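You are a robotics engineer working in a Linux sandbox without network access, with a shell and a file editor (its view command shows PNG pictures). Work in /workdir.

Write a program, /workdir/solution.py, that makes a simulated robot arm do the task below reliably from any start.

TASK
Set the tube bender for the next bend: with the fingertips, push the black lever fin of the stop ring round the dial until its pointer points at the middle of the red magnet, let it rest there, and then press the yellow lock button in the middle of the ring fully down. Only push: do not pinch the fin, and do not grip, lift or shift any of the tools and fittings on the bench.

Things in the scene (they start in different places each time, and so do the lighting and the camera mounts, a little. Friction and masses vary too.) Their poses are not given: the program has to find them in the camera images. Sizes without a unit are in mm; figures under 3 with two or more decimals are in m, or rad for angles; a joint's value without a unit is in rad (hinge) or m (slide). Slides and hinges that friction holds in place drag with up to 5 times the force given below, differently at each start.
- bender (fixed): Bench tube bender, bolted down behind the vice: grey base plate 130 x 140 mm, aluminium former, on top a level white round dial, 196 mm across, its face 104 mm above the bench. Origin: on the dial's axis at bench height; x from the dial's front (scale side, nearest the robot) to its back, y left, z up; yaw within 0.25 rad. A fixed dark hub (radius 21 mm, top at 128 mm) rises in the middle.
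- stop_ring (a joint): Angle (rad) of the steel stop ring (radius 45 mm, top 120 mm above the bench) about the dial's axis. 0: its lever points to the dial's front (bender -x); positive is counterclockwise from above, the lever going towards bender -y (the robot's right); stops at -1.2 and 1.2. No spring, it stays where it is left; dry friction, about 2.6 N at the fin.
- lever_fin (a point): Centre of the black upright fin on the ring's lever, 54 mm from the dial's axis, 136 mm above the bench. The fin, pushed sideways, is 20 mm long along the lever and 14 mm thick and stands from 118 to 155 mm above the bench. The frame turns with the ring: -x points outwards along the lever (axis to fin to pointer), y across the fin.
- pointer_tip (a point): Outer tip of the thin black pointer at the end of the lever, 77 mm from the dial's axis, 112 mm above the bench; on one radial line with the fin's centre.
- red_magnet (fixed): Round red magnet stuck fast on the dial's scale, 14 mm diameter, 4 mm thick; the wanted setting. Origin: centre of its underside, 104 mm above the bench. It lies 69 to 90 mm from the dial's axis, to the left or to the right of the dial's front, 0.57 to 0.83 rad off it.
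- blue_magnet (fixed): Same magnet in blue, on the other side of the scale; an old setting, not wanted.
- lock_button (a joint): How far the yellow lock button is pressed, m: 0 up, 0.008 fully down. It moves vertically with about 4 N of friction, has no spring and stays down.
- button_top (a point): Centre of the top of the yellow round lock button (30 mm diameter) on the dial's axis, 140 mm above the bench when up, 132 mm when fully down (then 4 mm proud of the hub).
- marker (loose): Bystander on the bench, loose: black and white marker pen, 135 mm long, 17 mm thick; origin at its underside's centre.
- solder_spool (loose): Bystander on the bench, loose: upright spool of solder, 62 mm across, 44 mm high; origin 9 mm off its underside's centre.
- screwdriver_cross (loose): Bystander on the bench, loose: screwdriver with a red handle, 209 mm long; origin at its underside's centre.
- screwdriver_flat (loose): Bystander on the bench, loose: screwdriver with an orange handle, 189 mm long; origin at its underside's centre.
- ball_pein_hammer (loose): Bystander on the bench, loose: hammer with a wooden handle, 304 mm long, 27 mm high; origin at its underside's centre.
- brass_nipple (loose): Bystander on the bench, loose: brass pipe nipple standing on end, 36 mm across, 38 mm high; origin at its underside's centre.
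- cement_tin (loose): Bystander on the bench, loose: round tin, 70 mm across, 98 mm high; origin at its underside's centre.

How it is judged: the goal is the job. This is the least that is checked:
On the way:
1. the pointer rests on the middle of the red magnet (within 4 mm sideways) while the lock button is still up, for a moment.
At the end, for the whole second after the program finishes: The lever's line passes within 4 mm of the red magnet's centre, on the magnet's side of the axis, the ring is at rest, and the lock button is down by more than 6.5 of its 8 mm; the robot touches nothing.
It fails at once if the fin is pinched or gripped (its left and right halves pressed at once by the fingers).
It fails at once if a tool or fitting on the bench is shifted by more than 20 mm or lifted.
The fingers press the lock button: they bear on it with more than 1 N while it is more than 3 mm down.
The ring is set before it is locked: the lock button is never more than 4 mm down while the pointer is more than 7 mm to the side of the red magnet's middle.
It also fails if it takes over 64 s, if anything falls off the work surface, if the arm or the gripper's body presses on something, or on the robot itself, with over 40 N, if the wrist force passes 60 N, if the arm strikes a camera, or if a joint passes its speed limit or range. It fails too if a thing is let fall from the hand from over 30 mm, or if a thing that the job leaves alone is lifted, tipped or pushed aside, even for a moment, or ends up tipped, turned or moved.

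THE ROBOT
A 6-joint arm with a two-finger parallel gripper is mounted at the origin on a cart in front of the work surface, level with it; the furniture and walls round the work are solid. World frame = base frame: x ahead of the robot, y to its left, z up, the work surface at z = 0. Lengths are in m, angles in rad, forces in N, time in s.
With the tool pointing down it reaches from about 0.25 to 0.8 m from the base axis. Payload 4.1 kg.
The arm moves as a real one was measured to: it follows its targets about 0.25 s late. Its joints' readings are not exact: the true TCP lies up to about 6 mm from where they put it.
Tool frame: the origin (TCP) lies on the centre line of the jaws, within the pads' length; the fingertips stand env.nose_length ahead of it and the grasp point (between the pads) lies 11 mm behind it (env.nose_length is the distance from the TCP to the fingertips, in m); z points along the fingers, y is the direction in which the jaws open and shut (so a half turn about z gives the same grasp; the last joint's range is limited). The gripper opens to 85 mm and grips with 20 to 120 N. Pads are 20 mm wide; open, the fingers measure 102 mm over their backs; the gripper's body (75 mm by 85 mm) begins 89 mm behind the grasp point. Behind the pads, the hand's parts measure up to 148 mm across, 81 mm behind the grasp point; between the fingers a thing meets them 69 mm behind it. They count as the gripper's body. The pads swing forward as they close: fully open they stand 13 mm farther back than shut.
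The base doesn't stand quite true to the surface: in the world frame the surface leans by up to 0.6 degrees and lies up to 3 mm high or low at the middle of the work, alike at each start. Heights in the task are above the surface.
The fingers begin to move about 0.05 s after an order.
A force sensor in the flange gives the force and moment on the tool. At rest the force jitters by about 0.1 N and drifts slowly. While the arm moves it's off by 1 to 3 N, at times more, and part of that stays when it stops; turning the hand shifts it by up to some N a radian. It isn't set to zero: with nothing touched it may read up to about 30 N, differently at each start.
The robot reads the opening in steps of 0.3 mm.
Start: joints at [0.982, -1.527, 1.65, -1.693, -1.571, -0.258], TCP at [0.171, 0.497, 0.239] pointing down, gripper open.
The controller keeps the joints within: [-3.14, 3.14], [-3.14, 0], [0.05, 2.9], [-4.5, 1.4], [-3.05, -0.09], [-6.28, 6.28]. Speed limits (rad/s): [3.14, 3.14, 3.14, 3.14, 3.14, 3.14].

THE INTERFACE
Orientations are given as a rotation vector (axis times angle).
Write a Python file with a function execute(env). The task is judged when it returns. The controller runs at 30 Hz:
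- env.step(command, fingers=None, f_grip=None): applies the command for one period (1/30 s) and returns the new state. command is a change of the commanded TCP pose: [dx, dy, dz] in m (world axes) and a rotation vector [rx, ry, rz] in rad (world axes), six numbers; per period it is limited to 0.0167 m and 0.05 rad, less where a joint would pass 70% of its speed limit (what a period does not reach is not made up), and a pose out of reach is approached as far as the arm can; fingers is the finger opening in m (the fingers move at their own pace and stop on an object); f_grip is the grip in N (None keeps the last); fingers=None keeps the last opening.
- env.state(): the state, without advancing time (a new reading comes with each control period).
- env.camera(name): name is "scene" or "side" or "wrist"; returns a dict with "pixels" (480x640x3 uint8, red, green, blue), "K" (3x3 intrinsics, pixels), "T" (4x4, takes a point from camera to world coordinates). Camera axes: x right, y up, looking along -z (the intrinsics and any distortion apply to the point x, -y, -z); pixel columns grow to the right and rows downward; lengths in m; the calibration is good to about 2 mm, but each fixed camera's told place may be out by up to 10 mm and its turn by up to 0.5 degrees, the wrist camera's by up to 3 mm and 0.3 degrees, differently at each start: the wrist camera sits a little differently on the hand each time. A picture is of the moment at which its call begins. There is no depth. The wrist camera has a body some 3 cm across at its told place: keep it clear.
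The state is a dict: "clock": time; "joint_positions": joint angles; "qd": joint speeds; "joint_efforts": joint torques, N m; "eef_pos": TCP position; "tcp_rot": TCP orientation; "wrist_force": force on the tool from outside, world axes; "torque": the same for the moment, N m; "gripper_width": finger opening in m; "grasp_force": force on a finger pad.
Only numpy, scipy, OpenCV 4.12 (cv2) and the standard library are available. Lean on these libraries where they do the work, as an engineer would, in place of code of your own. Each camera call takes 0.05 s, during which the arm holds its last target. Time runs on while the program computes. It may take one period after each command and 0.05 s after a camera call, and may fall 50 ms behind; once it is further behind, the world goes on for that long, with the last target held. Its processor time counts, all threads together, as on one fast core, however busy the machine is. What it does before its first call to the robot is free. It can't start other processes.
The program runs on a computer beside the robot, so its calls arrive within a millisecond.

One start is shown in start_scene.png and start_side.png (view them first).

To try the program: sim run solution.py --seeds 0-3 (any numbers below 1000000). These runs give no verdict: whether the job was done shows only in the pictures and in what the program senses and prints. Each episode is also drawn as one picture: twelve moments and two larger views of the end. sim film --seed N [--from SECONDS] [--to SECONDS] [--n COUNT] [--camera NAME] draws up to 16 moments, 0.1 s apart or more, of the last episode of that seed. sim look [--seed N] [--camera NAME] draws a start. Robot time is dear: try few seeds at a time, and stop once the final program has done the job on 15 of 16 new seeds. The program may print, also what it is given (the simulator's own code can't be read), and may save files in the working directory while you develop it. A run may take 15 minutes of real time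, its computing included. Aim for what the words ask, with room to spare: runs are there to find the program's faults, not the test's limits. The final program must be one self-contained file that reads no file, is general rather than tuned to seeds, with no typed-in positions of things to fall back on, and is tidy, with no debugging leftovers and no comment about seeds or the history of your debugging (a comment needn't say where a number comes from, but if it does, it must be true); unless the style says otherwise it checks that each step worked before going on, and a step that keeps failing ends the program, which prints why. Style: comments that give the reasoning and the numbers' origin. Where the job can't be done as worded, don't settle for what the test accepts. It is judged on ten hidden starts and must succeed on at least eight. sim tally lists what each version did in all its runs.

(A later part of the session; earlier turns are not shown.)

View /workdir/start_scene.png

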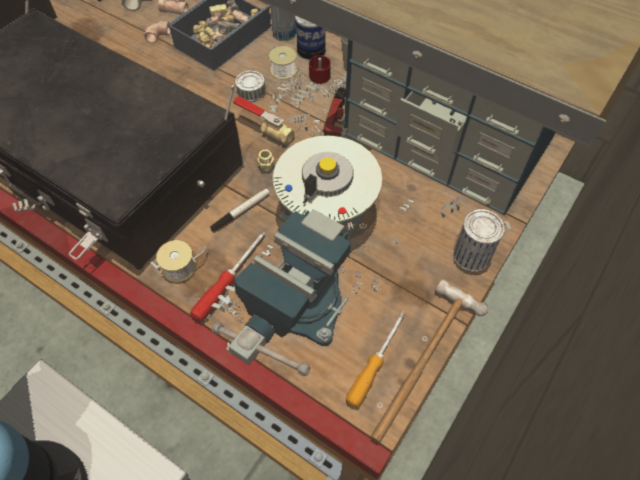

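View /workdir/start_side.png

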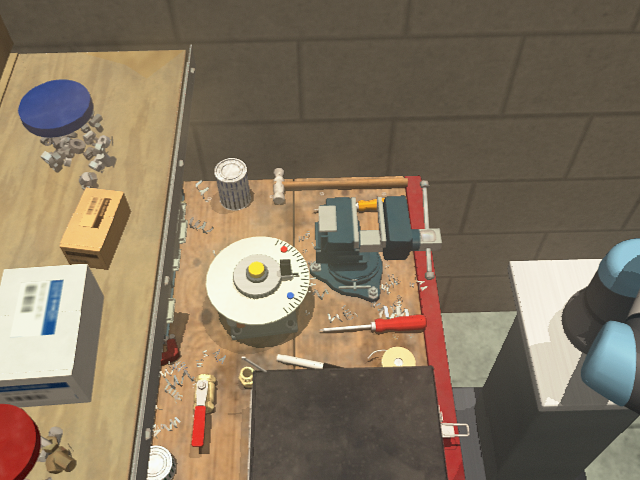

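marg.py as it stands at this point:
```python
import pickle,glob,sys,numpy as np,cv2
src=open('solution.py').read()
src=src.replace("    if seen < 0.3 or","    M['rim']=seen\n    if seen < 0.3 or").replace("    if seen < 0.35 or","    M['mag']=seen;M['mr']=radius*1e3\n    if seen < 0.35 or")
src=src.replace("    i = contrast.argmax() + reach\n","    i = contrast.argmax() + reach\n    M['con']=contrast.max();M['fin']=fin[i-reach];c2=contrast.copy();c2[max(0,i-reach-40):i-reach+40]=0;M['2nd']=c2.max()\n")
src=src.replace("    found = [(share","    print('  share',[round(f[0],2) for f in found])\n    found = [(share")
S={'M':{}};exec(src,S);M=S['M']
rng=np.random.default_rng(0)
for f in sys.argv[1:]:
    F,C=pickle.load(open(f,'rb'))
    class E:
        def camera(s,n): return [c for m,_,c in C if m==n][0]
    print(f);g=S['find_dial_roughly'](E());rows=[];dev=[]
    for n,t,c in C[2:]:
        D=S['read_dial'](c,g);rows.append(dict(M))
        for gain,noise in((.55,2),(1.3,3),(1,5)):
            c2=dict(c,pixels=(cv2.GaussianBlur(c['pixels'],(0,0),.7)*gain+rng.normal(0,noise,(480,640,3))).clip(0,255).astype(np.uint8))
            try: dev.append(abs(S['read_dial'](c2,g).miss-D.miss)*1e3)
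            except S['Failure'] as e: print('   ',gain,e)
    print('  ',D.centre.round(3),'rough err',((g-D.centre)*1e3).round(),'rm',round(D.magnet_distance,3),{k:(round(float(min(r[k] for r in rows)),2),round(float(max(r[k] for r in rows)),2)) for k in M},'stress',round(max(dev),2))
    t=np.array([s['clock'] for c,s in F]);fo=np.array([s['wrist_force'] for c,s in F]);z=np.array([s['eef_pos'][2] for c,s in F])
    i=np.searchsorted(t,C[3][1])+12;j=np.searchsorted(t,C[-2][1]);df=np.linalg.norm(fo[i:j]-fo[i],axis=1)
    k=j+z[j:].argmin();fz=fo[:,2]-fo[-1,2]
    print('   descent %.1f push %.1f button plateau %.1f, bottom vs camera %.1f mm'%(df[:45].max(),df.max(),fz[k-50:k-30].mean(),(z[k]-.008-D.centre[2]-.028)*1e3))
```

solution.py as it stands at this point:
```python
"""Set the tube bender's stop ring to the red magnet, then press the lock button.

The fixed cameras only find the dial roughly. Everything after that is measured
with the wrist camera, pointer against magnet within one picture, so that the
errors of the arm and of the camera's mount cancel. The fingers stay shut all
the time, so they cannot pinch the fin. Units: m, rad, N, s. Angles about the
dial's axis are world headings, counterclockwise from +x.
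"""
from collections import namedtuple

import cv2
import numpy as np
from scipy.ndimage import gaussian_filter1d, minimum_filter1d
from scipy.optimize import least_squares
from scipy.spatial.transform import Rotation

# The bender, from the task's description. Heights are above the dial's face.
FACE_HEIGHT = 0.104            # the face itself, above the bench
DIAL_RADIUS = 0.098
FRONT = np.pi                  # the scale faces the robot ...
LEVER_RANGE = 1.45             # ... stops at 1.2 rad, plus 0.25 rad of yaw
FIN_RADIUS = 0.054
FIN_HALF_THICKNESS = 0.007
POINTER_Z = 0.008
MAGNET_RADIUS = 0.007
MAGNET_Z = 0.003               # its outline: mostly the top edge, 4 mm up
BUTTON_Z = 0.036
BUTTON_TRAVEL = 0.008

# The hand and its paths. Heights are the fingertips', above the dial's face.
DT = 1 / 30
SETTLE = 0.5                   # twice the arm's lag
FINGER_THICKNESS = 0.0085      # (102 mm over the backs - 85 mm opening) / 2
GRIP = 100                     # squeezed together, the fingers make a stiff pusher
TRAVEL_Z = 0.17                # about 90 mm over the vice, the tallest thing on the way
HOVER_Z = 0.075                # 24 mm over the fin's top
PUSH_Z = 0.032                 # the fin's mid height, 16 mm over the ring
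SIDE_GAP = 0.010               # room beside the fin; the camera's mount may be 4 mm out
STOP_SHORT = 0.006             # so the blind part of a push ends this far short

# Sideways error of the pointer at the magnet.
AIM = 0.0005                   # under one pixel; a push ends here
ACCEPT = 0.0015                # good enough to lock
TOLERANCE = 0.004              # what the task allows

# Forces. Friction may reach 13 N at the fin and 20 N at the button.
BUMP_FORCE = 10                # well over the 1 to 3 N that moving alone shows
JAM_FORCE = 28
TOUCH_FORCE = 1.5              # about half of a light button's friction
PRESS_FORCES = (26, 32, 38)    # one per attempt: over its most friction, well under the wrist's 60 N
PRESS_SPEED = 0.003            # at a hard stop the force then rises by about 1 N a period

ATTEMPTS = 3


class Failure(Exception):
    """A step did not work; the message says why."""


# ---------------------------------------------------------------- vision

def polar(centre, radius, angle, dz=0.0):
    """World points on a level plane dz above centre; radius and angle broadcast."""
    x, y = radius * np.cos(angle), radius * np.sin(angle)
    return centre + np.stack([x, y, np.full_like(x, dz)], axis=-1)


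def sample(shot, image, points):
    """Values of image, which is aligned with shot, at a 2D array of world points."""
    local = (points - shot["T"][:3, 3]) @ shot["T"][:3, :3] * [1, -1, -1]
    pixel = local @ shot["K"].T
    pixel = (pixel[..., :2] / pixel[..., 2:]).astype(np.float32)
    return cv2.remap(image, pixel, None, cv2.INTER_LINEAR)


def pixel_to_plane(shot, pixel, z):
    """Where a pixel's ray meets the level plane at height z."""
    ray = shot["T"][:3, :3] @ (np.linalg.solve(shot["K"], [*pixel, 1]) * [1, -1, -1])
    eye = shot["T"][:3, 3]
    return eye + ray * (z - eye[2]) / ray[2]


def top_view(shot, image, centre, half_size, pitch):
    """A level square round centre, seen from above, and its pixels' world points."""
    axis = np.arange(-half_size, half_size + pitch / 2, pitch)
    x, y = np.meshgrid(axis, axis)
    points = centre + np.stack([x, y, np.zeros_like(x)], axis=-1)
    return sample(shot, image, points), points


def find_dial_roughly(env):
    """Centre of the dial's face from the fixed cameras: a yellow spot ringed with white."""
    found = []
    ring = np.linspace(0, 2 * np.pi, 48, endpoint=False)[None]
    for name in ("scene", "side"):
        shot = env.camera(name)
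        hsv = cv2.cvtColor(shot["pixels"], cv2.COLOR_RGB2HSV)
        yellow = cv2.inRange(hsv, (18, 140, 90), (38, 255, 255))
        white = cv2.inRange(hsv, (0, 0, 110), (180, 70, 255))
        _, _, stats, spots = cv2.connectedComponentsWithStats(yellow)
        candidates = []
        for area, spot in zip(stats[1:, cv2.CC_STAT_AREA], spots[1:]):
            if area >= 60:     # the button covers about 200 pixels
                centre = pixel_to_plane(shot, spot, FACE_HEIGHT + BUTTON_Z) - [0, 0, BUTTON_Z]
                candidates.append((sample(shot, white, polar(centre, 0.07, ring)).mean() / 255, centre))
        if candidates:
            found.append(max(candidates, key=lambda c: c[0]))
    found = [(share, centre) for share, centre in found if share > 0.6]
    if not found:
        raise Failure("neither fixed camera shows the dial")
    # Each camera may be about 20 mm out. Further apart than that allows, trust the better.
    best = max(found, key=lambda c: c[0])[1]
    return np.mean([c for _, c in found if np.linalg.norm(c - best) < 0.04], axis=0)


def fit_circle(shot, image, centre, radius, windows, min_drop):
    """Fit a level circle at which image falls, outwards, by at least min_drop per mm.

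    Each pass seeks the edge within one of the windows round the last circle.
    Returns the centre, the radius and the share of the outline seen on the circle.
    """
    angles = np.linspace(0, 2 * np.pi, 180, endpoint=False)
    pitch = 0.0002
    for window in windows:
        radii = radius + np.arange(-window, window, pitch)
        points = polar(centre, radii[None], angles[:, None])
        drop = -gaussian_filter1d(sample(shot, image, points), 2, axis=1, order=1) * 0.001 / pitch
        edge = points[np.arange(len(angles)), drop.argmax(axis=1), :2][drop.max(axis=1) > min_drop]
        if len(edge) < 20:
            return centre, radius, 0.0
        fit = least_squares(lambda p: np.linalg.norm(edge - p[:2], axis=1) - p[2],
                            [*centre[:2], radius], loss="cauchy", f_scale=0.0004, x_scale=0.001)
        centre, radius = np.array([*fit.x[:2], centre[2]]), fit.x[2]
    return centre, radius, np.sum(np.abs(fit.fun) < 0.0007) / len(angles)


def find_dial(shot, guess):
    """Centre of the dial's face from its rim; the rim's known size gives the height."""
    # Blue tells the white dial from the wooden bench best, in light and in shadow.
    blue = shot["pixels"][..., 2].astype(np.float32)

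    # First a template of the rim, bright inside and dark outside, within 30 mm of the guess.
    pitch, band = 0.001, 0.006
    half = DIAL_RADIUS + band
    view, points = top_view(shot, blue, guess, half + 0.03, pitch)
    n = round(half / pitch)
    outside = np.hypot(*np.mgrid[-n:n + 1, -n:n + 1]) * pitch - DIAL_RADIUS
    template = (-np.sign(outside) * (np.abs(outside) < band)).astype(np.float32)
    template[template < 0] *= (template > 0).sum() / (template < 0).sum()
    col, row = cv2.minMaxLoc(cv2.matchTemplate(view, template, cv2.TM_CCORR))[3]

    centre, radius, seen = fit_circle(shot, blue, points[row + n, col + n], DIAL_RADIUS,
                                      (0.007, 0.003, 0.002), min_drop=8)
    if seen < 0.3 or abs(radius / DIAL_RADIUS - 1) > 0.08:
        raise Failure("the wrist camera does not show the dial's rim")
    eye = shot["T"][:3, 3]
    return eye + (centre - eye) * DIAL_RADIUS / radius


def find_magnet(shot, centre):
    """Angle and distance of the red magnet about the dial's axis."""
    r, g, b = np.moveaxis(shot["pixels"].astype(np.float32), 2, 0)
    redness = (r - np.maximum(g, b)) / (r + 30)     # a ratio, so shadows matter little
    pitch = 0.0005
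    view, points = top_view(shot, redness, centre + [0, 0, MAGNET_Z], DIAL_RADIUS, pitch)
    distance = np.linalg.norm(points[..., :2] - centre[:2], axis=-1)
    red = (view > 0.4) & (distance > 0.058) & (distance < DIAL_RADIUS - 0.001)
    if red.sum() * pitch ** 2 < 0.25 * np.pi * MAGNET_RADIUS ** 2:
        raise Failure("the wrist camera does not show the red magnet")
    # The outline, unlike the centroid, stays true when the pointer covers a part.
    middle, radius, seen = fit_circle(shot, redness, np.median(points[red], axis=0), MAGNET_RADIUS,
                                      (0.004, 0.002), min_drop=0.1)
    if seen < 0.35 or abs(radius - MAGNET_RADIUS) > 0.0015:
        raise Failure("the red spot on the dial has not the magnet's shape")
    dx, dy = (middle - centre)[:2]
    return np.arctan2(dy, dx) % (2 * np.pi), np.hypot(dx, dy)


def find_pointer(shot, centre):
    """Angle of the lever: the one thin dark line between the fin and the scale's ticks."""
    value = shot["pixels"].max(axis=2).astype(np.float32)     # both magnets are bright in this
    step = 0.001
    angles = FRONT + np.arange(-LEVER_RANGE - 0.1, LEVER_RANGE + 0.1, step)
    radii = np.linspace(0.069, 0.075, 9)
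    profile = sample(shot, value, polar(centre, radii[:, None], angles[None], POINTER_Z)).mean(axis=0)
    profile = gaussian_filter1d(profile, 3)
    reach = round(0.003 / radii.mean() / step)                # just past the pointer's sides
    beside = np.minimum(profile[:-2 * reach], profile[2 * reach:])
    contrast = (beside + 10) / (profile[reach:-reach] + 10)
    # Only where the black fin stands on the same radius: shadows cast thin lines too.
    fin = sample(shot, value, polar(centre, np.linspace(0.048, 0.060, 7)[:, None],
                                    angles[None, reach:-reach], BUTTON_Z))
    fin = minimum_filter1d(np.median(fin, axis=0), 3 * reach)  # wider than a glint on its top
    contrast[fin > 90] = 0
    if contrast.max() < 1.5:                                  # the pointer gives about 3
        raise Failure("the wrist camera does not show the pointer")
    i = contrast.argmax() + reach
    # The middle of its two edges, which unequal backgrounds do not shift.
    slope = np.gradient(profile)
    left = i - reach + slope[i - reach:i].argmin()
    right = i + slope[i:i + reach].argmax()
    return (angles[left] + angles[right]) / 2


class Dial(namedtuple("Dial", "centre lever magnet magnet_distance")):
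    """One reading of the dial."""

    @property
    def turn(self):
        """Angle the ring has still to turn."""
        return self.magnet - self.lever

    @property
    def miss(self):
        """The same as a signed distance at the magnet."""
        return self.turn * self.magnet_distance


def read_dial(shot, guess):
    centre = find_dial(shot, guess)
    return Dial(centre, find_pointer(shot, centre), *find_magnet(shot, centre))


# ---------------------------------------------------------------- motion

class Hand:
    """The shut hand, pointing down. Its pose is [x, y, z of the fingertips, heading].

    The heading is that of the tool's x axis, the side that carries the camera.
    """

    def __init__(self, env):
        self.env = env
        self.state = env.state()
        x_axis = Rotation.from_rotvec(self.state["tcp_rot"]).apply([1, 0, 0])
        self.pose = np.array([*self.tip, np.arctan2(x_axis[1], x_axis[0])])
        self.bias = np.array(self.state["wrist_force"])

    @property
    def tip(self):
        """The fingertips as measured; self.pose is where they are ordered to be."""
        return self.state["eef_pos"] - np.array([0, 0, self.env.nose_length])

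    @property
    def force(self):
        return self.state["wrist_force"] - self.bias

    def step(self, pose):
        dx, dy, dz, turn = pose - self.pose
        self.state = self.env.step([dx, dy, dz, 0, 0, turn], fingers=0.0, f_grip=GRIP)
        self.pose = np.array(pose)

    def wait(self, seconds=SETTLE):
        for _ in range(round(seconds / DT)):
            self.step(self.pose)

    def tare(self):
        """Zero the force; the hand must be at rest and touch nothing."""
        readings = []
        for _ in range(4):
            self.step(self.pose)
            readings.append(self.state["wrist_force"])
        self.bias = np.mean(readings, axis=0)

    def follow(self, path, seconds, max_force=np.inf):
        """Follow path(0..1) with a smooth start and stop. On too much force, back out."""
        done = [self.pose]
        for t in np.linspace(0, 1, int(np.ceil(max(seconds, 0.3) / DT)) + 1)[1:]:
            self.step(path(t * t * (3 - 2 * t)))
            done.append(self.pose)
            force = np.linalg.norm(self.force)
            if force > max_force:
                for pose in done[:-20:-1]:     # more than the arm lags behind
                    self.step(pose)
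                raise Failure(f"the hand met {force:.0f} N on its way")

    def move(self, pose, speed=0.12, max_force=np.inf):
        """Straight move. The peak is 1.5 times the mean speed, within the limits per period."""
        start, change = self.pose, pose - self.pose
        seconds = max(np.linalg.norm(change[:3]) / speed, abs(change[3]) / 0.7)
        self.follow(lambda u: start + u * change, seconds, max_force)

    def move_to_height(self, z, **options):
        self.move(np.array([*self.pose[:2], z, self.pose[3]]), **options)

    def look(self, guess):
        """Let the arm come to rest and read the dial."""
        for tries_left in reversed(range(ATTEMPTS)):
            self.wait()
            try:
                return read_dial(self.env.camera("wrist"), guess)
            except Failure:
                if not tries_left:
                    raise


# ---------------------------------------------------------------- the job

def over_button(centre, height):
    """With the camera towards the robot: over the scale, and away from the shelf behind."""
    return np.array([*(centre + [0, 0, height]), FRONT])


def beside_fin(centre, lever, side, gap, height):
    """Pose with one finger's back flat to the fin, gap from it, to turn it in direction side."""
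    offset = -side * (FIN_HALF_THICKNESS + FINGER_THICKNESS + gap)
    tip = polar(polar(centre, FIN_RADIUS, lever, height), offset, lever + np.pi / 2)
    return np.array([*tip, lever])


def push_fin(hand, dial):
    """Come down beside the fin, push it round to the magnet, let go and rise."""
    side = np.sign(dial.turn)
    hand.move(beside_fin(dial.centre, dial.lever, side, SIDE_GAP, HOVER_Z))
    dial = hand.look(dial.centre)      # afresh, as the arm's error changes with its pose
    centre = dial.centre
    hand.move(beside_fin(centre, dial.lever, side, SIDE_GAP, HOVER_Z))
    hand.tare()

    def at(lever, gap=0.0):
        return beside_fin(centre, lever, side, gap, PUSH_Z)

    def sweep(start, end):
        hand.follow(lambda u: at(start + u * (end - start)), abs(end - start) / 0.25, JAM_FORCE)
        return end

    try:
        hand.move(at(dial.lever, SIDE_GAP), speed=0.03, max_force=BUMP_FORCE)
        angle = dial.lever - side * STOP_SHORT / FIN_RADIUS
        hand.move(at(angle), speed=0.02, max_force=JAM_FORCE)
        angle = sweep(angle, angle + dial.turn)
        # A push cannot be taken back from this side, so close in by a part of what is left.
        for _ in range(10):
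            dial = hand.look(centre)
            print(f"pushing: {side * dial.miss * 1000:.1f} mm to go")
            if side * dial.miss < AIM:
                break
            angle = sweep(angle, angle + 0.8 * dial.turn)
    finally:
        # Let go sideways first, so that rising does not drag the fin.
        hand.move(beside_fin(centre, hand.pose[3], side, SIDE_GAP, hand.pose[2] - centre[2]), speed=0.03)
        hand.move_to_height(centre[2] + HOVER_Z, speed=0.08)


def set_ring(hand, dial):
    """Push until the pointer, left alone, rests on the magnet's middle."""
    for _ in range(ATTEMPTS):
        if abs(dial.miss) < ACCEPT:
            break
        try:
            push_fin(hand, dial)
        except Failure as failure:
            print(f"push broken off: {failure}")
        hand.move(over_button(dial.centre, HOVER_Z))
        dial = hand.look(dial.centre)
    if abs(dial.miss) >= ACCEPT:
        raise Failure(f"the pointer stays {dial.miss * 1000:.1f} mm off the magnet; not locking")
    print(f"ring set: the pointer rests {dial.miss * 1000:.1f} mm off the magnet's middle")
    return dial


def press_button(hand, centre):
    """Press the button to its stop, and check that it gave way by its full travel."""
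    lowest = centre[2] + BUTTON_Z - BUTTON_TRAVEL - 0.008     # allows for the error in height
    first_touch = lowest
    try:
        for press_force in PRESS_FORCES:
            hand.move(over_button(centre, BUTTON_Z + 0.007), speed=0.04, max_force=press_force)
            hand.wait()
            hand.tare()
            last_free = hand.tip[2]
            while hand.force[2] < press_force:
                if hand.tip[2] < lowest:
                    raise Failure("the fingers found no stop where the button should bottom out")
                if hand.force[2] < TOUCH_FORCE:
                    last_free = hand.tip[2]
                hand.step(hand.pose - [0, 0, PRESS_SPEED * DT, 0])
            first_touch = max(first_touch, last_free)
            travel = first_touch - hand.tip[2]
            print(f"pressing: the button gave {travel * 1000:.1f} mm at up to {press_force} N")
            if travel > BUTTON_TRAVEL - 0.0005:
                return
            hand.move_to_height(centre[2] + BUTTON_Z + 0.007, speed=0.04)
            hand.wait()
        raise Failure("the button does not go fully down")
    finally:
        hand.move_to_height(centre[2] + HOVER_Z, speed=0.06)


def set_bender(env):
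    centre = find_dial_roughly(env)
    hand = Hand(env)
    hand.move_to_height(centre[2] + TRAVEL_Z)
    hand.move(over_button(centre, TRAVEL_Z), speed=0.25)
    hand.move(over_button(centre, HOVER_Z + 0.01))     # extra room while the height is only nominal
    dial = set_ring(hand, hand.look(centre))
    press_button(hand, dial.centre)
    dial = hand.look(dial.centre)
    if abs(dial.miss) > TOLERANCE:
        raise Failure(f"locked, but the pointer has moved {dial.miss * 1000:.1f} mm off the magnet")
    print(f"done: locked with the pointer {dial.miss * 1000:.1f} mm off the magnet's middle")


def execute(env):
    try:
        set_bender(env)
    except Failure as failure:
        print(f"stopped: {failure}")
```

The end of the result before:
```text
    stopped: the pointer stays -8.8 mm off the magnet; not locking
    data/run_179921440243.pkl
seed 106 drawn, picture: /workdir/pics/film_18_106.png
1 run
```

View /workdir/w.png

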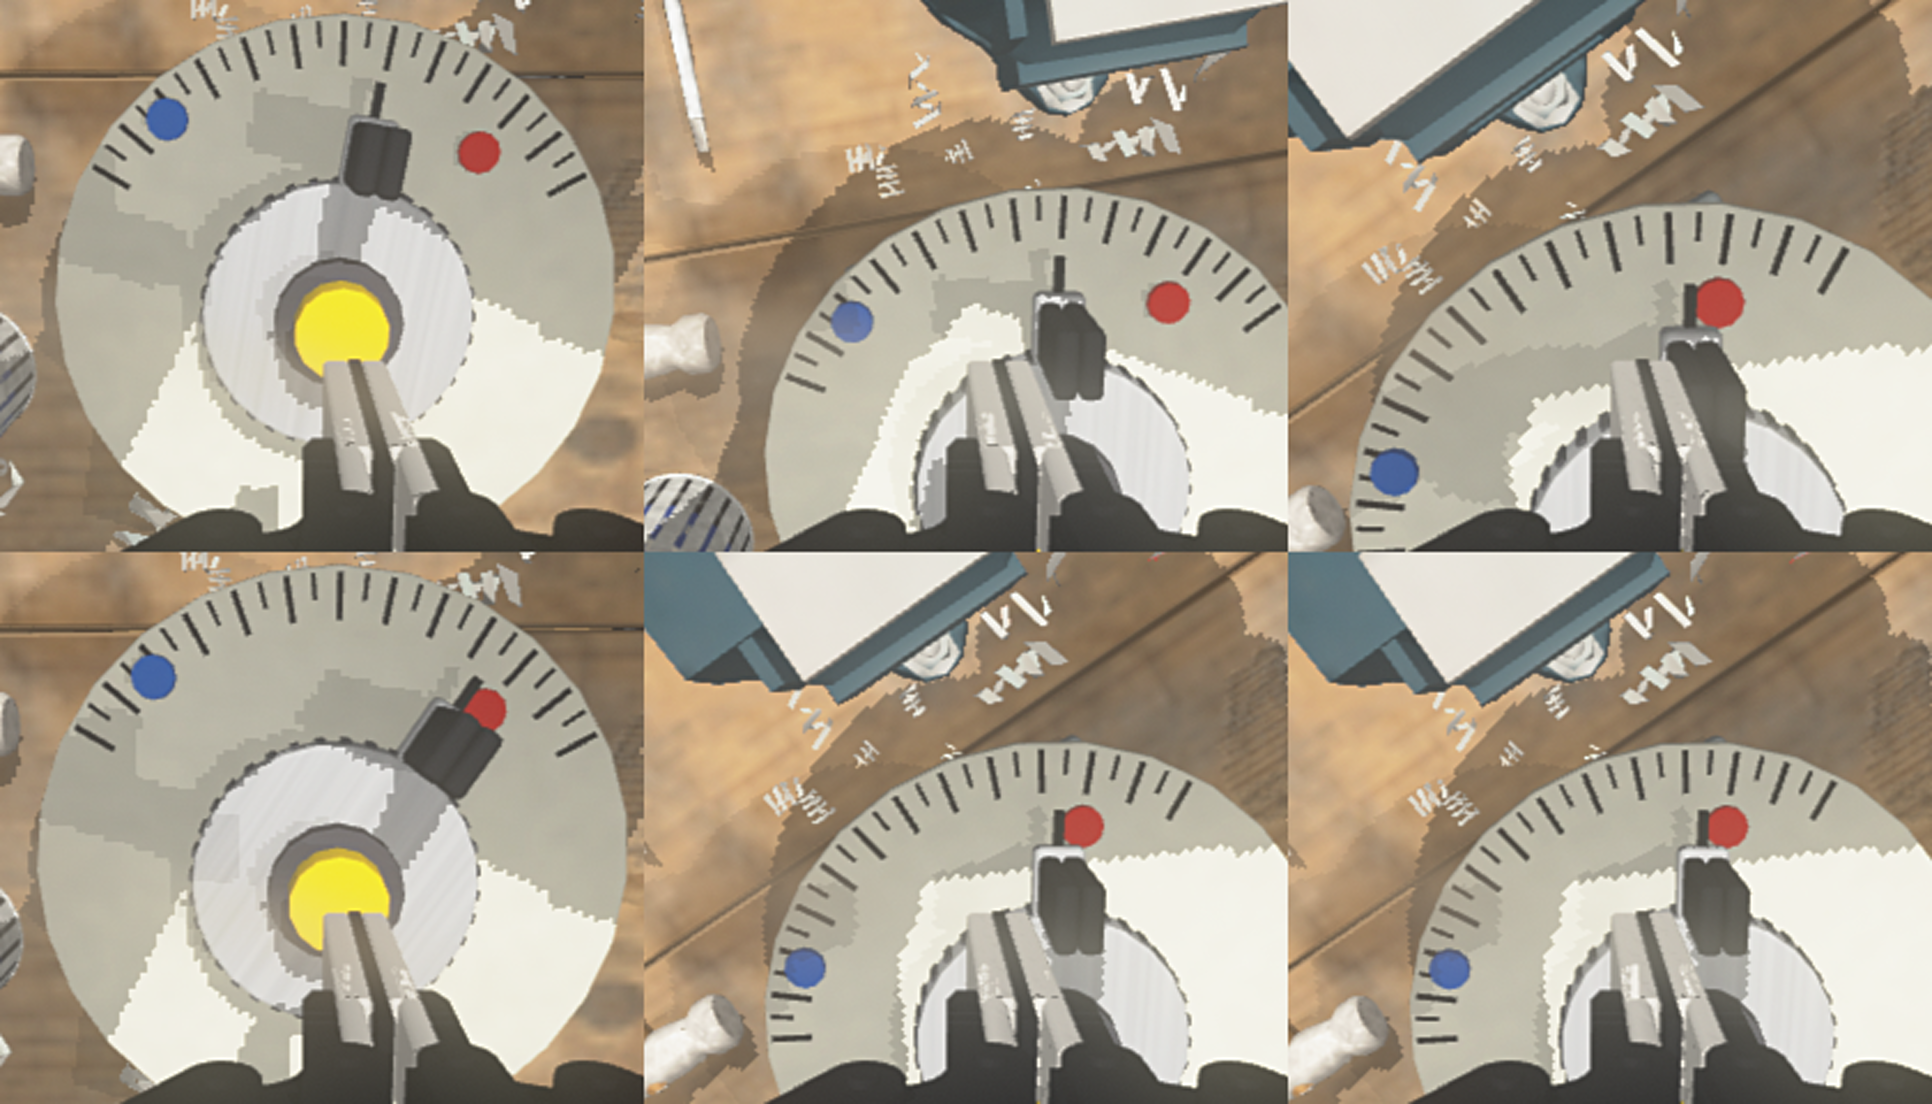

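```bash
cd /workdir; python3 - <<'E'
s=open('solution.py').read()
def rep(a,b):
    global s
    assert s.count(a)==1,a
    s=s.replace(a,b)
rep('''    red = (view > 0.4) & (distance > 0.058) & (distance < DIAL_RADIUS - 0.001)
    if red.sum() * pitch ** 2 < 0.25 * np.pi * MAGNET_RADIUS ** 2:
        raise Failure("the wrist camera does not show the red magnet")
    # The outline, unlike the centroid, stays true when the pointer covers a part.
    middle, radius, seen = fit_circle(shot, redness, np.median(points[red], axis=0), MAGNET_RADIUS,
                                      (0.004, 0.002), min_drop=0.1)
''','''    # The reddest disc of the magnet's size, where it may lie: 69 to 90 mm out.
    size = 2 * round(MAGNET_RADIUS / pitch) + 1
    disc = cv2.getStructuringElement(cv2.MORPH_ELLIPSE, (size, size)).astype(np.float32)
    score = cv2.filter2D(view, -1, disc / disc.sum())
    allowed = (distance > 0.066) & (distance < 0.093)
    _, peak, _, (col, row) = cv2.minMaxLoc(score, allowed.astype(np.uint8))
    if peak < 0.12:
        raise Failure("the wrist camera does not show the red magnet")
    # The outline, unlike the centroid, stays true when the pointer or the fin covers a part.
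    middle, radius, seen = fit_circle(shot, redness, points[row, col], MAGNET_RADIUS,
                                      (0.004, 0.002), min_drop=0.2 * peak)
''')
i=s.index("    contrast = (beside + 10)");j=s.index("    # The middle of its two edges")
s=s[:i]+'''    contrast = 1 - profile[reach:-reach] / np.maximum(beside, 1)
    # Shadows cast thin lines too, so favour those with the black fin on the same radius.
    # Both measures are ratios, since glare and shadow change what black looks like.
    fin = sample(shot, value, polar(centre, np.linspace(0.048, 0.060, 7)[:, None],
                                    angles[None, reach:-reach], BUTTON_Z))
    fin = minimum_filter1d(np.median(fin, axis=0), 3 * reach)  # wider than a glint on its top
    blackness = np.clip(1 - fin / np.median(profile), 0.05, 1)
    best = np.argmax(contrast * blackness)
    if contrast[best] < 0.2:                                  # the pointer gives about 0.7
        raise Failure("the wrist camera does not show the pointer")
    i = best + reach
'''+s[j:]
rep("(18, 140, 90)","(18, 90, 70)")
rep("(0, 0, 110), (180, 70, 255)","(0, 0, 90), (180, 70, 255)")
rep('''        for area, spot in zip(stats[1:, cv2.CC_STAT_AREA], spots[1:]):
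            if area >= 60:     # the button covers about 200 pixels
''','''        for (_, _, width, height, area), spot in zip(stats[1:], spots[1:]):
            if area >= 100 and max(width, height) < 32:     # the button is about 18 pixels across
''')
rep("min_drop=8)","min_drop=5)")
open('solution.py','w').write(s)
E
cat > marg.py <<'E'
import pickle,glob,sys,numpy as np,cv2
src=open('solution.py').read()
src=src.replace("    if seen < 0.3 or","    M['rim']=seen\n    if seen < 0.3 or").replace("    if seen < 0.35 or","    M['mag']=seen;M['mr']=radius*1e3;M['peak']=peak\n    if seen < 0.35 or")
src=src.replace("    i = best + reach\n","    i = best + reach\n    M['con']=contrast[best];c2=contrast*blackness;b=c2[best];c2[max(0,best-40):best+40]=0;M['2nd']=c2.max()/b\n")
src=src.replace("        if candidates:\n","        SH.append(sorted([round(float(c[0]),2) for c in candidates])[::-1][:2])\n        if candidates:\n")
S={'M':{},'SH':[]};exec(src,S);M=S['M']
rng=np.random.default_rng(0)
def alter(c,gain,veil,noise): return dict(c,pixels=(cv2.GaussianBlur(c['pixels'],(0,0),.6)*np.array(gain)+veil+rng.normal(0,noise,(480,640,3))).clip(0,255).astype(np.uint8))
V=[(.55,0,2),(1.3,0,3),(1,0,5),(.7,75,2),(.6,100,2),((1.08,1,.88),0,2),((.88,1,1.1),0,2)]
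for f in sys.argv[1:]:
    F,C=pickle.load(open(f,'rb'))
    class E:
        v=None
        def camera(s,n):
            c=[c for m,_,c in C if m==n][0];return alter(c,*s.v) if s.v else c
    e=E();S['SH'].clear();g=S['find_dial_roughly'](e);print(f,S['SH']);rows=[];dev=[]
    for e.v in V:
        S['SH'].clear()
        try:
            d=np.linalg.norm(S['find_dial_roughly'](e)-g)
            if d>.004:print('   rough',e.v,round(d,3),S['SH'])
        except S['Failure'] as x: print('   ',e.v,x,S['SH'])
    for k,(n,t,c) in enumerate(C[2:]):
        D=S['read_dial'](c,g);rows.append(dict(M))
        for v in V:
            try:
                D2=S['read_dial'](alter(c,*v),g);dev.append(abs(D2.miss-D.miss)*1e3)
                if dev[-1]>.7 or np.linalg.norm(D2.centre-D.centre)>.0015: print('   ',k,v,round(D.miss*1e3,1),round(D2.miss*1e3,1),((D2.centre-D.centre)*1e3).round(1))
            except S['Failure'] as x: print('   ',k,v,x)
    print('  ',round(D.miss*1e3,2),'rm',round(D.magnet_distance,3),{k:(round(float(min(r[k] for r in rows)),2),round(float(max(r[k] for r in rows)),2)) for k in M},'stress',round(max(dev),2))
E
python3 marg.py data/run*
```

```text
data/run_179921409174.pkl [[0.98, 0.36], [0.97, 0.57]]
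   rough (0.7, 75, 2) 0.224 [[0.98], [1.0, 0.97]]
   rough (0.6, 100, 2) 0.224 [[0.98], [1.0, 0.98]]
    0 ((0.88, 1, 1.1), 0, 2) 64.0 62.9 [-0.   0.   0.1]
   -0.01 rm 0.076 {'rim': (0.55, 0.77), 'con': (0.67, 0.81), '2nd': (0.01, 0.17), 'mag': (0.94, 1.0), 'mr': (6.74, 6.96), 'peak': (0.44, 0.58)} stress 1.07
data/run_179921416427.pkl [[0.97, 0.14], [0.96, 0.65]]
   rough (0.7, 75, 2) 0.21 [[0.99], [0.99, 0.98]]
   rough (0.6, 100, 2) 0.21 [[1.0], [1.0, 0.98]]
   -0.05 rm 0.081 {'rim': (0.55, 0.81), 'con': (0.68, 0.85), '2nd': (0.01, 0.36), 'mag': (0.93, 1.0), 'mr': (6.67, 6.8), 'peak': (0.54, 0.67)} stress 0.14
data/run_179921416437.pkl [[0.97, 0.29], [0.94, 0.7]]
   rough (0.7, 75, 2) 0.216 [[0.99], [1.0, 1.0]]
    4 (1, 0, 5) 0.3 0.2 [-0.8  0.3  3.3]
   0.65 rm 0.081 {'rim': (0.46, 0.73), 'con': (0.67, 0.79), '2nd': (0.0, 0.24), 'mag': (0.92, 1.0), 'mr': (6.79, 6.83), 'peak': (0.53, 0.65)} stress 0.21
data/run_179921416536.pkl [[0.96, 0.2], [0.96, 0.32]]
   rough (0.6, 100, 2) 0.266 [[1.0], [1.0, 1.0]]
   0.01 rm 0.084 {'rim': (0.53, 0.74), 'con': (0.75, 0.79), '2nd': (0.01, 0.27), 'mag': (0.94, 1.0), 'mr': (6.75, 6.84), 'peak': (0.58, 0.63)} stress 0.48
data/run_179921416581.pkl [[0.97, 0.29], [0.92, 0.25]]
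   -0.28 rm 0.076 {'rim': (0.56, 0.78), 'con': (0.7, 0.83), '2nd': (0.03, 0.28), 'mag': (0.93, 1.0), 'mr': (6.79, 6.91), 'peak': (0.47, 0.65)} stress 0.36
data/run_179921426940.pkl [[0.96, 0.5], [1.0, 0.71]]
   rough (0.7, 75, 2) 0.265 [[0.96], [1.0, 1.0]]
   rough (0.6, 100, 2) 0.265 [[0.97], [1.0, 1.0]]
    1 (0.55, 0, 2) 58.5 59.2 [-0. -0.  0.]
   -0.23 rm 0.077 {'rim': (0.52, 0.76), 'con': (0.7, 0.79), '2nd': (0.01, 0.26), 'mag': (0.87, 1.0), 'mr': (6.74, 6.85), 'peak': (0.48, 0.63)} stress 0.74
data/run_179921440243.pkl [[0.96, 0.19], [0.97, 0.65]]
   rough (0.7, 75, 2) 0.232 [[0.98], [1.0, 0.97]]
   rough (0.6, 100, 2) 0.232 [[0.98], [1.0, 0.96]]
   -8.82 rm 0.073 {'rim': (0.56, 0.77), 'con': (0.59, 0.63), '2nd': (0.11, 0.29), 'mag': (0.73, 1.0), 'mr': (6.17, 6.97), 'peak': (0.39, 0.48)} stress 0.14
```

```bash
cd /workdir; python3 - <<'E'
s=open('solution.py').read()
i=s.index("def find_dial_roughly");j=s.index("def fit_circle")
s=s[:i]+'''def dial_candidates(shot):
    """(whiteness round it, centre of the dial's face) for each yellow spot of the button's size."""
    hsv = cv2.cvtColor(shot["pixels"], cv2.COLOR_RGB2HSV)
    _, _, stats, spots = cv2.connectedComponentsWithStats(cv2.inRange(hsv, (18, 90, 70), (38, 255, 255)))
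    # 0 for the picture's typical pixel and 1 for its whitest, whatever the lighting.
    white = shot["pixels"].min(axis=2).astype(np.float32)
    typical, whitest = np.percentile(white, [50, 99.5])
    white = (white - float(typical)) / float(whitest - typical)
    ring = np.linspace(0, 2 * np.pi, 48, endpoint=False)[None]
    candidates = []
    for (_, _, width, height, area), spot in zip(stats[1:], spots[1:]):
        if area >= 100 and max(width, height) < 32:     # the button is about 18 pixels across
            centre = pixel_to_plane(shot, spot, FACE_HEIGHT + BUTTON_Z) - [0, 0, BUTTON_Z]
            candidates.append((np.median(sample(shot, white, polar(centre, 0.07, ring))), centre))
    return candidates


def find_dial_roughly(env):
    """Centre of the dial's face from the fixed cameras: a yellow spot ringed with white."""
    scene, side = (dial_candidates(env.camera(name)) for name in ("scene", "side"))
    # A spot that both show counts twice; each camera may be about 20 mm out.
    both = [(white_a + white_b, (a + b) / 2) for white_a, a in scene for white_b, b in side
            if np.linalg.norm(a - b) < 0.04]
    whiteness, centre = max(both + scene + side, key=lambda c: c[0], default=(0, None))
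    if whiteness < 0.6:
        raise Failure("neither fixed camera shows the dial")
    return centre


'''+s[j:]
open('solution.py','w').write(s)
m=open('marg.py').read()
m=m.replace('''"        if candidates:\\n","        SH.append(sorted([round(float(c[0]),2) for c in candidates])[::-1][:2])\\n        if candidates:\\n"''','''"    return candidates\\n","    SH.append(sorted([round(float(c[0]),2) for c in candidates])[::-1][:2])\\n    return candidates\\n"''')
open('marg.py','w').write(m)
E
python3 marg.py data/run* | grep -E "data|rough|neither"; sim run solution.py --seeds 106
```

```text
data/run_179921409174.pkl [[0.92, 0.05], [0.97, -0.02]]
data/run_179921416427.pkl [[0.91, 0.01], [0.98, -0.17]]
data/run_179921416437.pkl [[0.98, 0.09], [0.98, -0.01]]
data/run_179921416536.pkl [[1.0, 0.15], [1.0, 0.01]]
data/run_179921416581.pkl [[0.99, 0.05], [0.99, -0.14]]
data/run_179921426940.pkl [[0.99, 0.22], [0.98, 0.3]]
data/run_179921440243.pkl [[0.98, 0.05], [0.92, -0.13]]
seed 106: ran (25.58 s)
  peaks (forces smoothed over 0.04 s; joint_speed as a share of its limit): {'wrist_N': 30.74, 'joint_speed': 0.5}
  printed:
    pushing: 8.6 mm to go
    pushing: 1.7 mm to go
    pushing: 0.3 mm to go
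    ring set: the pointer rests -0.2 mm off the magnet's middle
    pressing: the button gave 8.6 mm at up to 26 N
    done: locked with the pointer -0.2 mm off the magnet's middle
seed 106 drawn, picture: /workdir/pics/film_19_106.png
1 run
```

```bash
cd /workdir; sim run solution.py --seeds 200-207 | grep -v drawn
```

```text
seed 200: ran (26.35 s)
  peaks (forces smoothed over 0.04 s; joint_speed as a share of its limit): {'wrist_N': 30.79, 'joint_speed': 0.52}
  printed:
    pushing: 12.5 mm to go
    pushing: 2.5 mm to go
    pushing: 0.4 mm to go
    ring set: the pointer rests -0.4 mm off the magnet's middle
    pressing: the button gave 8.5 mm at up to 26 N
    done: locked with the pointer -0.3 mm off the magnet's middle
seed 201: ran (24.52 s)
  peaks (forces smoothed over 0.04 s; joint_speed as a share of its limit): {'wrist_N': 30.32, 'joint_speed': 0.51}
  printed:
    pushing: 9.4 mm to go
    pushing: 1.9 mm to go
    pushing: 0.3 mm to go
    ring set: the pointer rests -0.2 mm off the magnet's middle
    pressing: the button gave 8.5 mm at up to 26 N
    done: locked with the pointer -0.2 mm off the magnet's middle
seed 202: ran (25.12 s)
  peaks (forces smoothed over 0.04 s; joint_speed as a share of its limit): {'wrist_N': 31.6, 'joint_speed': 0.52}
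  printed:
    pushing: 9.3 mm to go
    pushing: 1.6 mm to go
    pushing: 0.1 mm to go
    ring set: the pointer rests 0.1 mm off the magnet's middle
    pressing: the button gave 8.5 mm at up to 26 N
    done: locked with the pointer 0.1 mm off the magnet's middle
seed 203: ran (25.72 s)
  peaks (forces smoothed over 0.04 s; joint_speed as a share of its limit): {'wrist_N': 31.08, 'joint_speed': 0.51}
  printed:
    pushing: 10.6 mm to go
    pushing: 2.2 mm to go
    pushing: 0.3 mm to go
    ring set: the pointer rests -0.4 mm off the magnet's middle
    pressing: the button gave 8.6 mm at up to 26 N
    done: locked with the pointer -0.4 mm off the magnet's middle
seed 204: ran (24.22 s)
  peaks (forces smoothed over 0.04 s; joint_speed as a share of its limit): {'wrist_N': 29.19, 'joint_speed': 0.53}
  printed:
    pushing: 11.5 mm to go
    pushing: 2.2 mm to go
    pushing: 0.4 mm to go
    ring set: the pointer rests -0.2 mm off the magnet's middle
    pressing: the button gave 8.6 mm at up to 26 N
    done: locked with the pointer -0.2 mm off the magnet's middle
seed 205: ran (27.02 s)
  peaks (forces smoothed over 0.04 s; joint_speed as a share of its limit): {'wrist_N': 31.05, 'joint_speed': 0.51}
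  printed:
    pushing: 12.9 mm to go
    pushing: 2.7 mm to go
    pushing: 0.5 mm to go
    ring set: the pointer rests -0.3 mm off the magnet's middle
    pressing: the button gave 8.6 mm at up to 26 N
    done: locked with the pointer -0.4 mm off the magnet's middle
seed 206: ran (26.02 s)
  peaks (forces smoothed over 0.04 s; joint_speed as a share of its limit): {'wrist_N': 31.32, 'joint_speed': 0.52}
  printed:
    pushing: 11.8 mm to go
    pushing: 2.3 mm to go
    pushing: 0.3 mm to go
    ring set: the pointer rests 0.3 mm off the magnet's middle
    pressing: the button gave 8.5 mm at up to 26 N
    done: locked with the pointer 0.3 mm off the magnet's middle
seed 207: ran (25.42 s)
  peaks (forces smoothed over 0.04 s; joint_speed as a share of its limit): {'wrist_N': 31.49, 'joint_speed': 0.52}
  printed:
    pushing: 9.4 mm to go
    pushing: 2.3 mm to go
    pushing: 0.5 mm to go
    ring set: the pointer rests 0.3 mm off the magnet's middle
    pressing: the button gave 8.6 mm at up to 26 N
    done: locked with the pointer 0.4 mm off the magnet's middle
8 run
```

```bash
cd /workdir; sim run solution.py --seeds 208-215 | grep -vE "drawn|pushing|printed"; python3 - <<'E'
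import cv2,glob,numpy as np
im=[cv2.imread(glob.glob(f'pics/film_*_{s}.png')[0]) for s in range(200,216)]
im=[cv2.resize(i[765:1005,180:460],None,fx=1.6,fy=1.6,interpolation=cv2.INTER_CUBIC) for i in im]
cv2.imwrite('w.png',np.vstack([np.hstack(im[i:i+4]) for i in range(0,16,4)]))
a=[cv2.imread(glob.glob(f'pics/film_*_{s}.png')[0]) for s in range(200,216)]
a=[np.hstack([i[40:225,60:280],i[490:675,960:1180]]) for i in a]
cv2.imwrite('w0.png',np.vstack([np.hstack(a[i:i+4]) for i in range(0,16,4)]))
E
sim tally
```

View /workdir/w.png

View /workdir/w0.png

```text
seed 208: ran (28.1 s)
  peaks (forces smoothed over 0.04 s; joint_speed as a share of its limit): {'wrist_N': 31.51, 'joint_speed': 0.51}
    ring set: the pointer rests -0.3 mm off the magnet's middle
    pressing: the button gave 8.6 mm at up to 26 N
    done: locked with the pointer -0.2 mm off the magnet's middle
seed 209: ran (25.92 s)
  peaks (forces smoothed over 0.04 s; joint_speed as a share of its limit): {'wrist_N': 31.23, 'joint_speed': 0.53}
    ring set: the pointer rests 0.2 mm off the magnet's middle
    pressing: the button gave 8.5 mm at up to 26 N
    done: locked with the pointer 0.2 mm off the magnet's middle
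seed 210: ran (25.05 s)
  peaks (forces smoothed over 0.04 s; joint_speed as a share of its limit): {'wrist_N': 30.39, 'joint_speed': 0.52}
    ring set: the pointer rests 0.1 mm off the magnet's middle
    pressing: the button gave 8.5 mm at up to 26 N
    done: locked with the pointer 0.1 mm off the magnet's middle
seed 211: ran (26.18 s)
  peaks (forces smoothed over 0.04 s; joint_speed as a share of its limit): {'wrist_N': 31.43, 'joint_speed': 0.52}
    ring set: the pointer rests -0.1 mm off the magnet's middle
    pressing: the button gave 8.5 mm at up to 26 N
    done: locked with the pointer -0.1 mm off the magnet's middle
seed 212: ran (25.75 s)
  peaks (forces smoothed over 0.04 s; joint_speed as a share of its limit): {'wrist_N': 31.9, 'joint_speed': 0.52}
    ring set: the pointer rests -1.3 mm off the magnet's middle
    pressing: the button gave 8.5 mm at up to 26 N
    done: locked with the pointer -1.3 mm off the magnet's middle
seed 213: ran (25.72 s)
  peaks (forces smoothed over 0.04 s; joint_speed as a share of its limit): {'wrist_N': 30.8, 'joint_speed': 0.53}
    ring set: the pointer rests -0.1 mm off the magnet's middle
    pressing: the button gave 8.5 mm at up to 26 N
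    done: locked with the pointer -0.2 mm off the magnet's middle
seed 214: ran (25.35 s)
  peaks (forces smoothed over 0.04 s; joint_speed as a share of its limit): {'wrist_N': 30.76, 'joint_speed': 0.53}
    ring set: the pointer rests 0.4 mm off the magnet's middle
    pressing: the button gave 8.5 mm at up to 26 N
    done: locked with the pointer 0.4 mm off the magnet's middle
seed 215: ran (25.55 s)
  peaks (forces smoothed over 0.04 s; joint_speed as a share of its limit): {'wrist_N': 31.05, 'joint_speed': 0.5}
    ring set: the pointer rests -0.3 mm off the magnet's middle
    pressing: the button gave 8.6 mm at up to 26 N
    done: locked with the pointer -0.3 mm off the magnet's middle
8 run
version 1, probe.py: 1 runs, on seeds 0; peak wrist force 0 N, highest fall 0 mm, largest shift of a thing to be left alone 4 mm
version 2, survey.py: 2 runs, on seeds 0,5; peak wrist force 1 N, highest fall 0 mm, largest shift of a thing to be left alone 3 mm
version 3, dev.py: 1 runs, on seeds 0; peak wrist force 31 N, highest fall 0 mm, largest shift of a thing to be left alone 3 mm
version 4, dev.py: 4 runs, on seeds 2-3,5-6; peak wrist force 32 N, highest fall 0 mm, largest shift of a thing to be left alone 3 mm
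version 5, dev.py: 1 runs, on seeds 7; peak wrist force 30 N, highest fall 0 mm, largest shift of a thing to be left alone 3 mm
version 6, solution.py: 8 runs, on seeds 100-107; peak wrist force 32 N, highest fall 0 mm, largest shift of a thing to be left alone 3 mm
version 7, dev.py: 1 runs, on seeds 106; peak wrist force 4 N, highest fall 0 mm, largest shift of a thing to be left alone 3 mm
version 8, solution.py as it stands: 17 runs, on seeds 106,200-215; peak wrist force 32 N, highest fall 0 mm, largest shift of a thing to be left alone 3 mm
```

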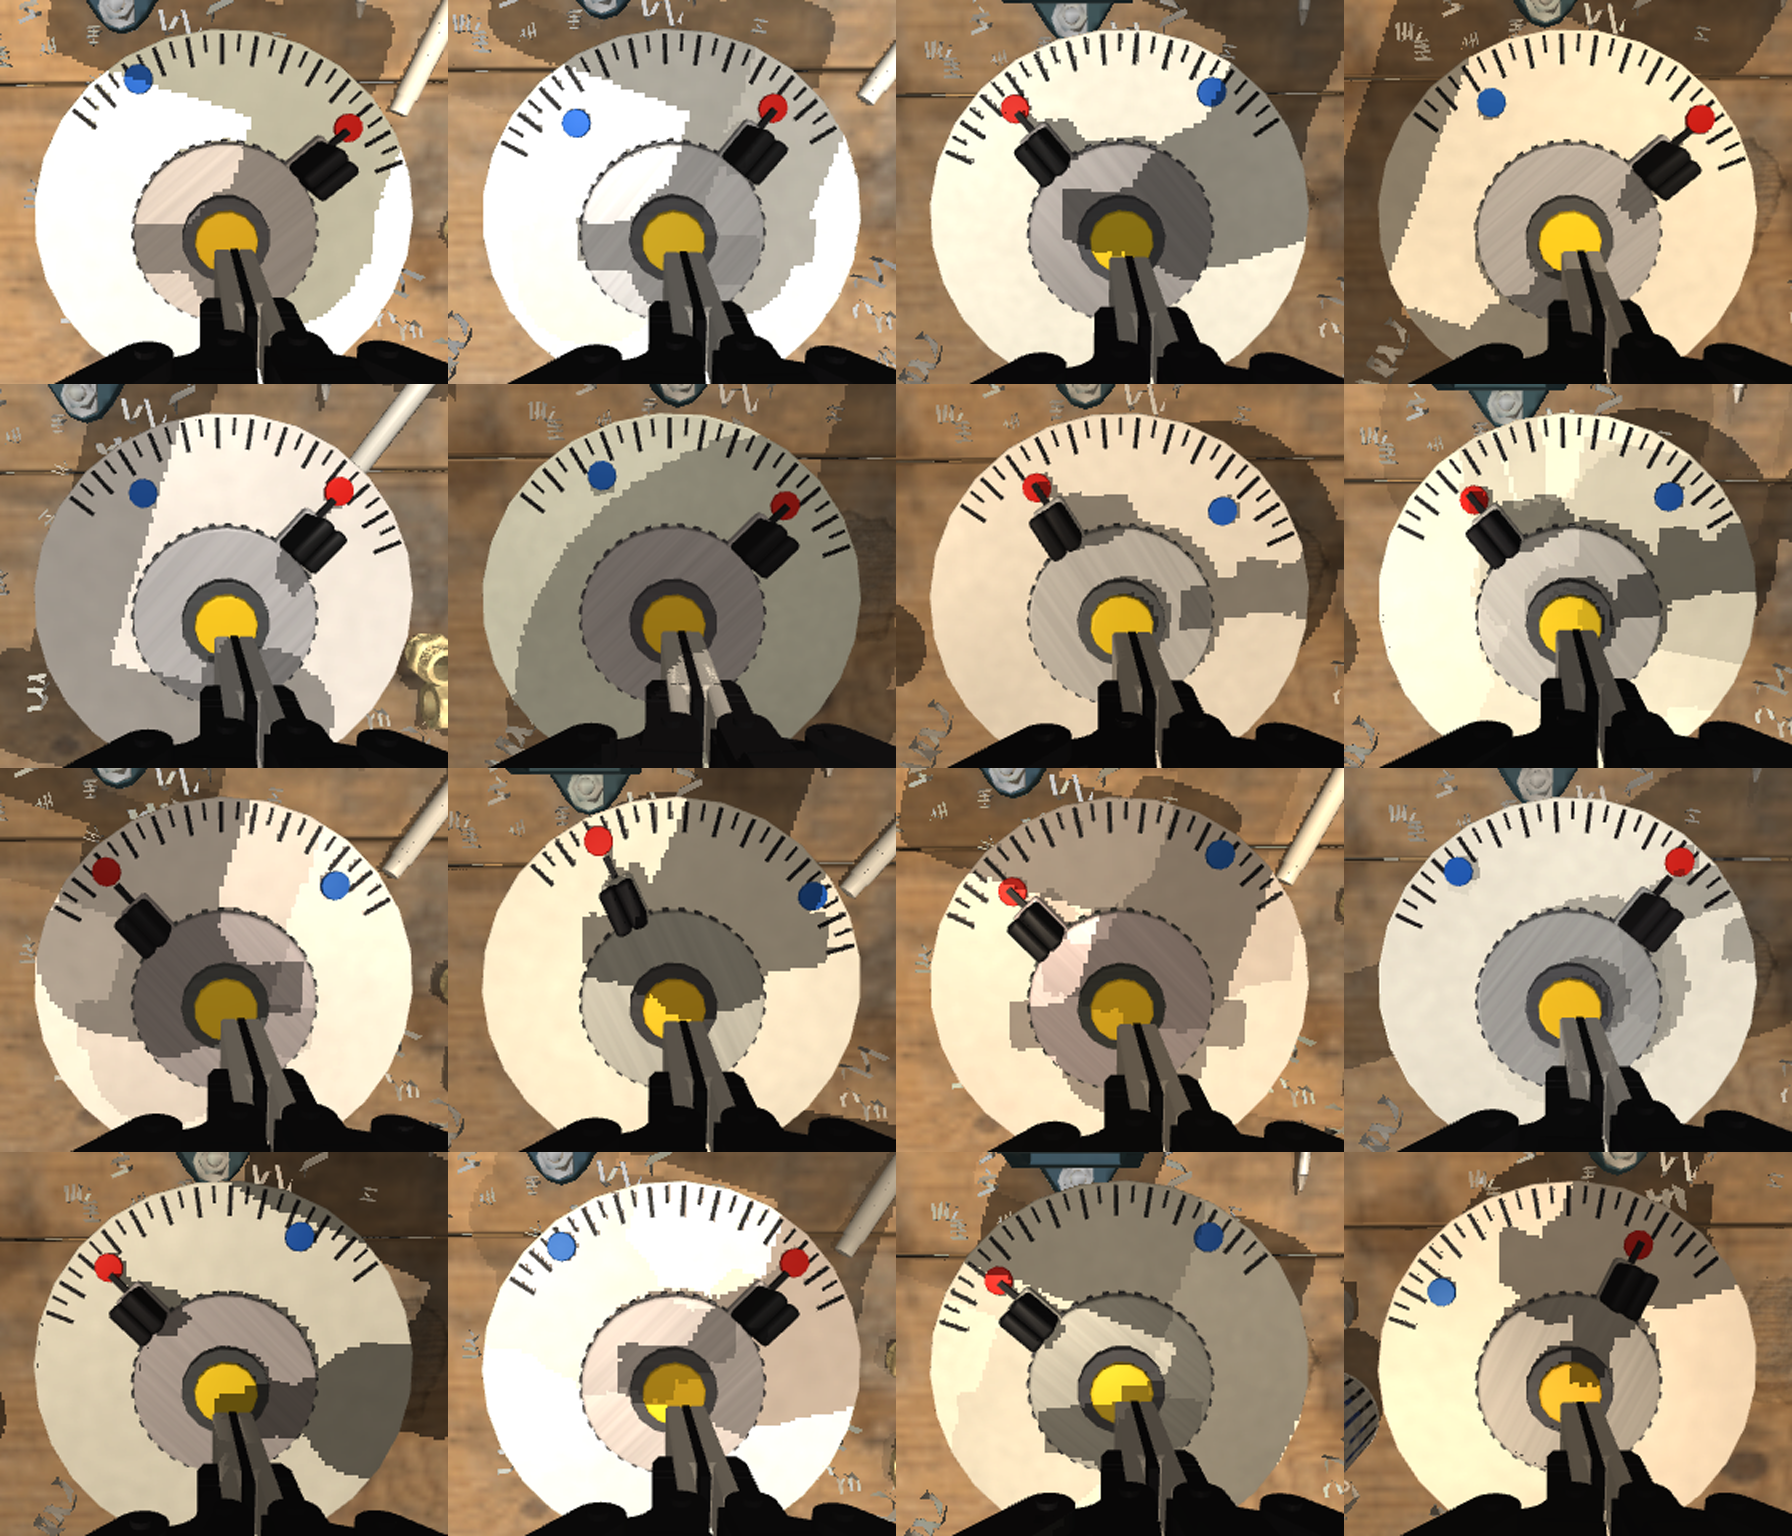

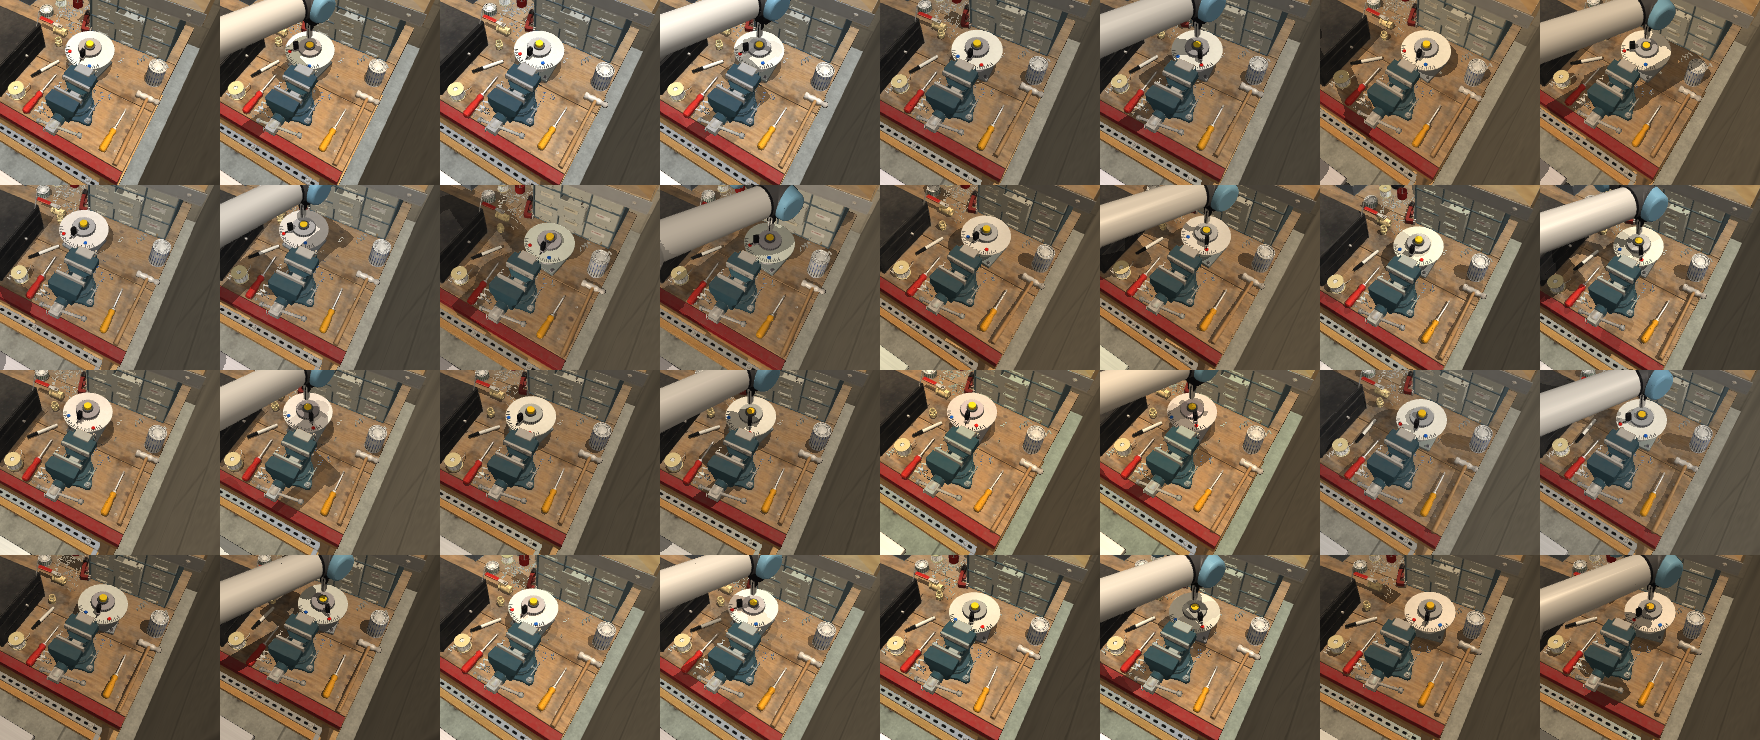

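```bash
cd /workdir; rm -rf data __pycache__ dev.py marg.py off.py plot.py probe.py probe_*.pkl rec.txt sheet.py survey.py tri.py w.png w0.png w1.png; ls; grep -nEi "seed|debug|open\(|pickle" solution.py; wc -l solution.py
```

```text
pics
solution.py
start_scene.png
start_side.png
419 solution.py
```

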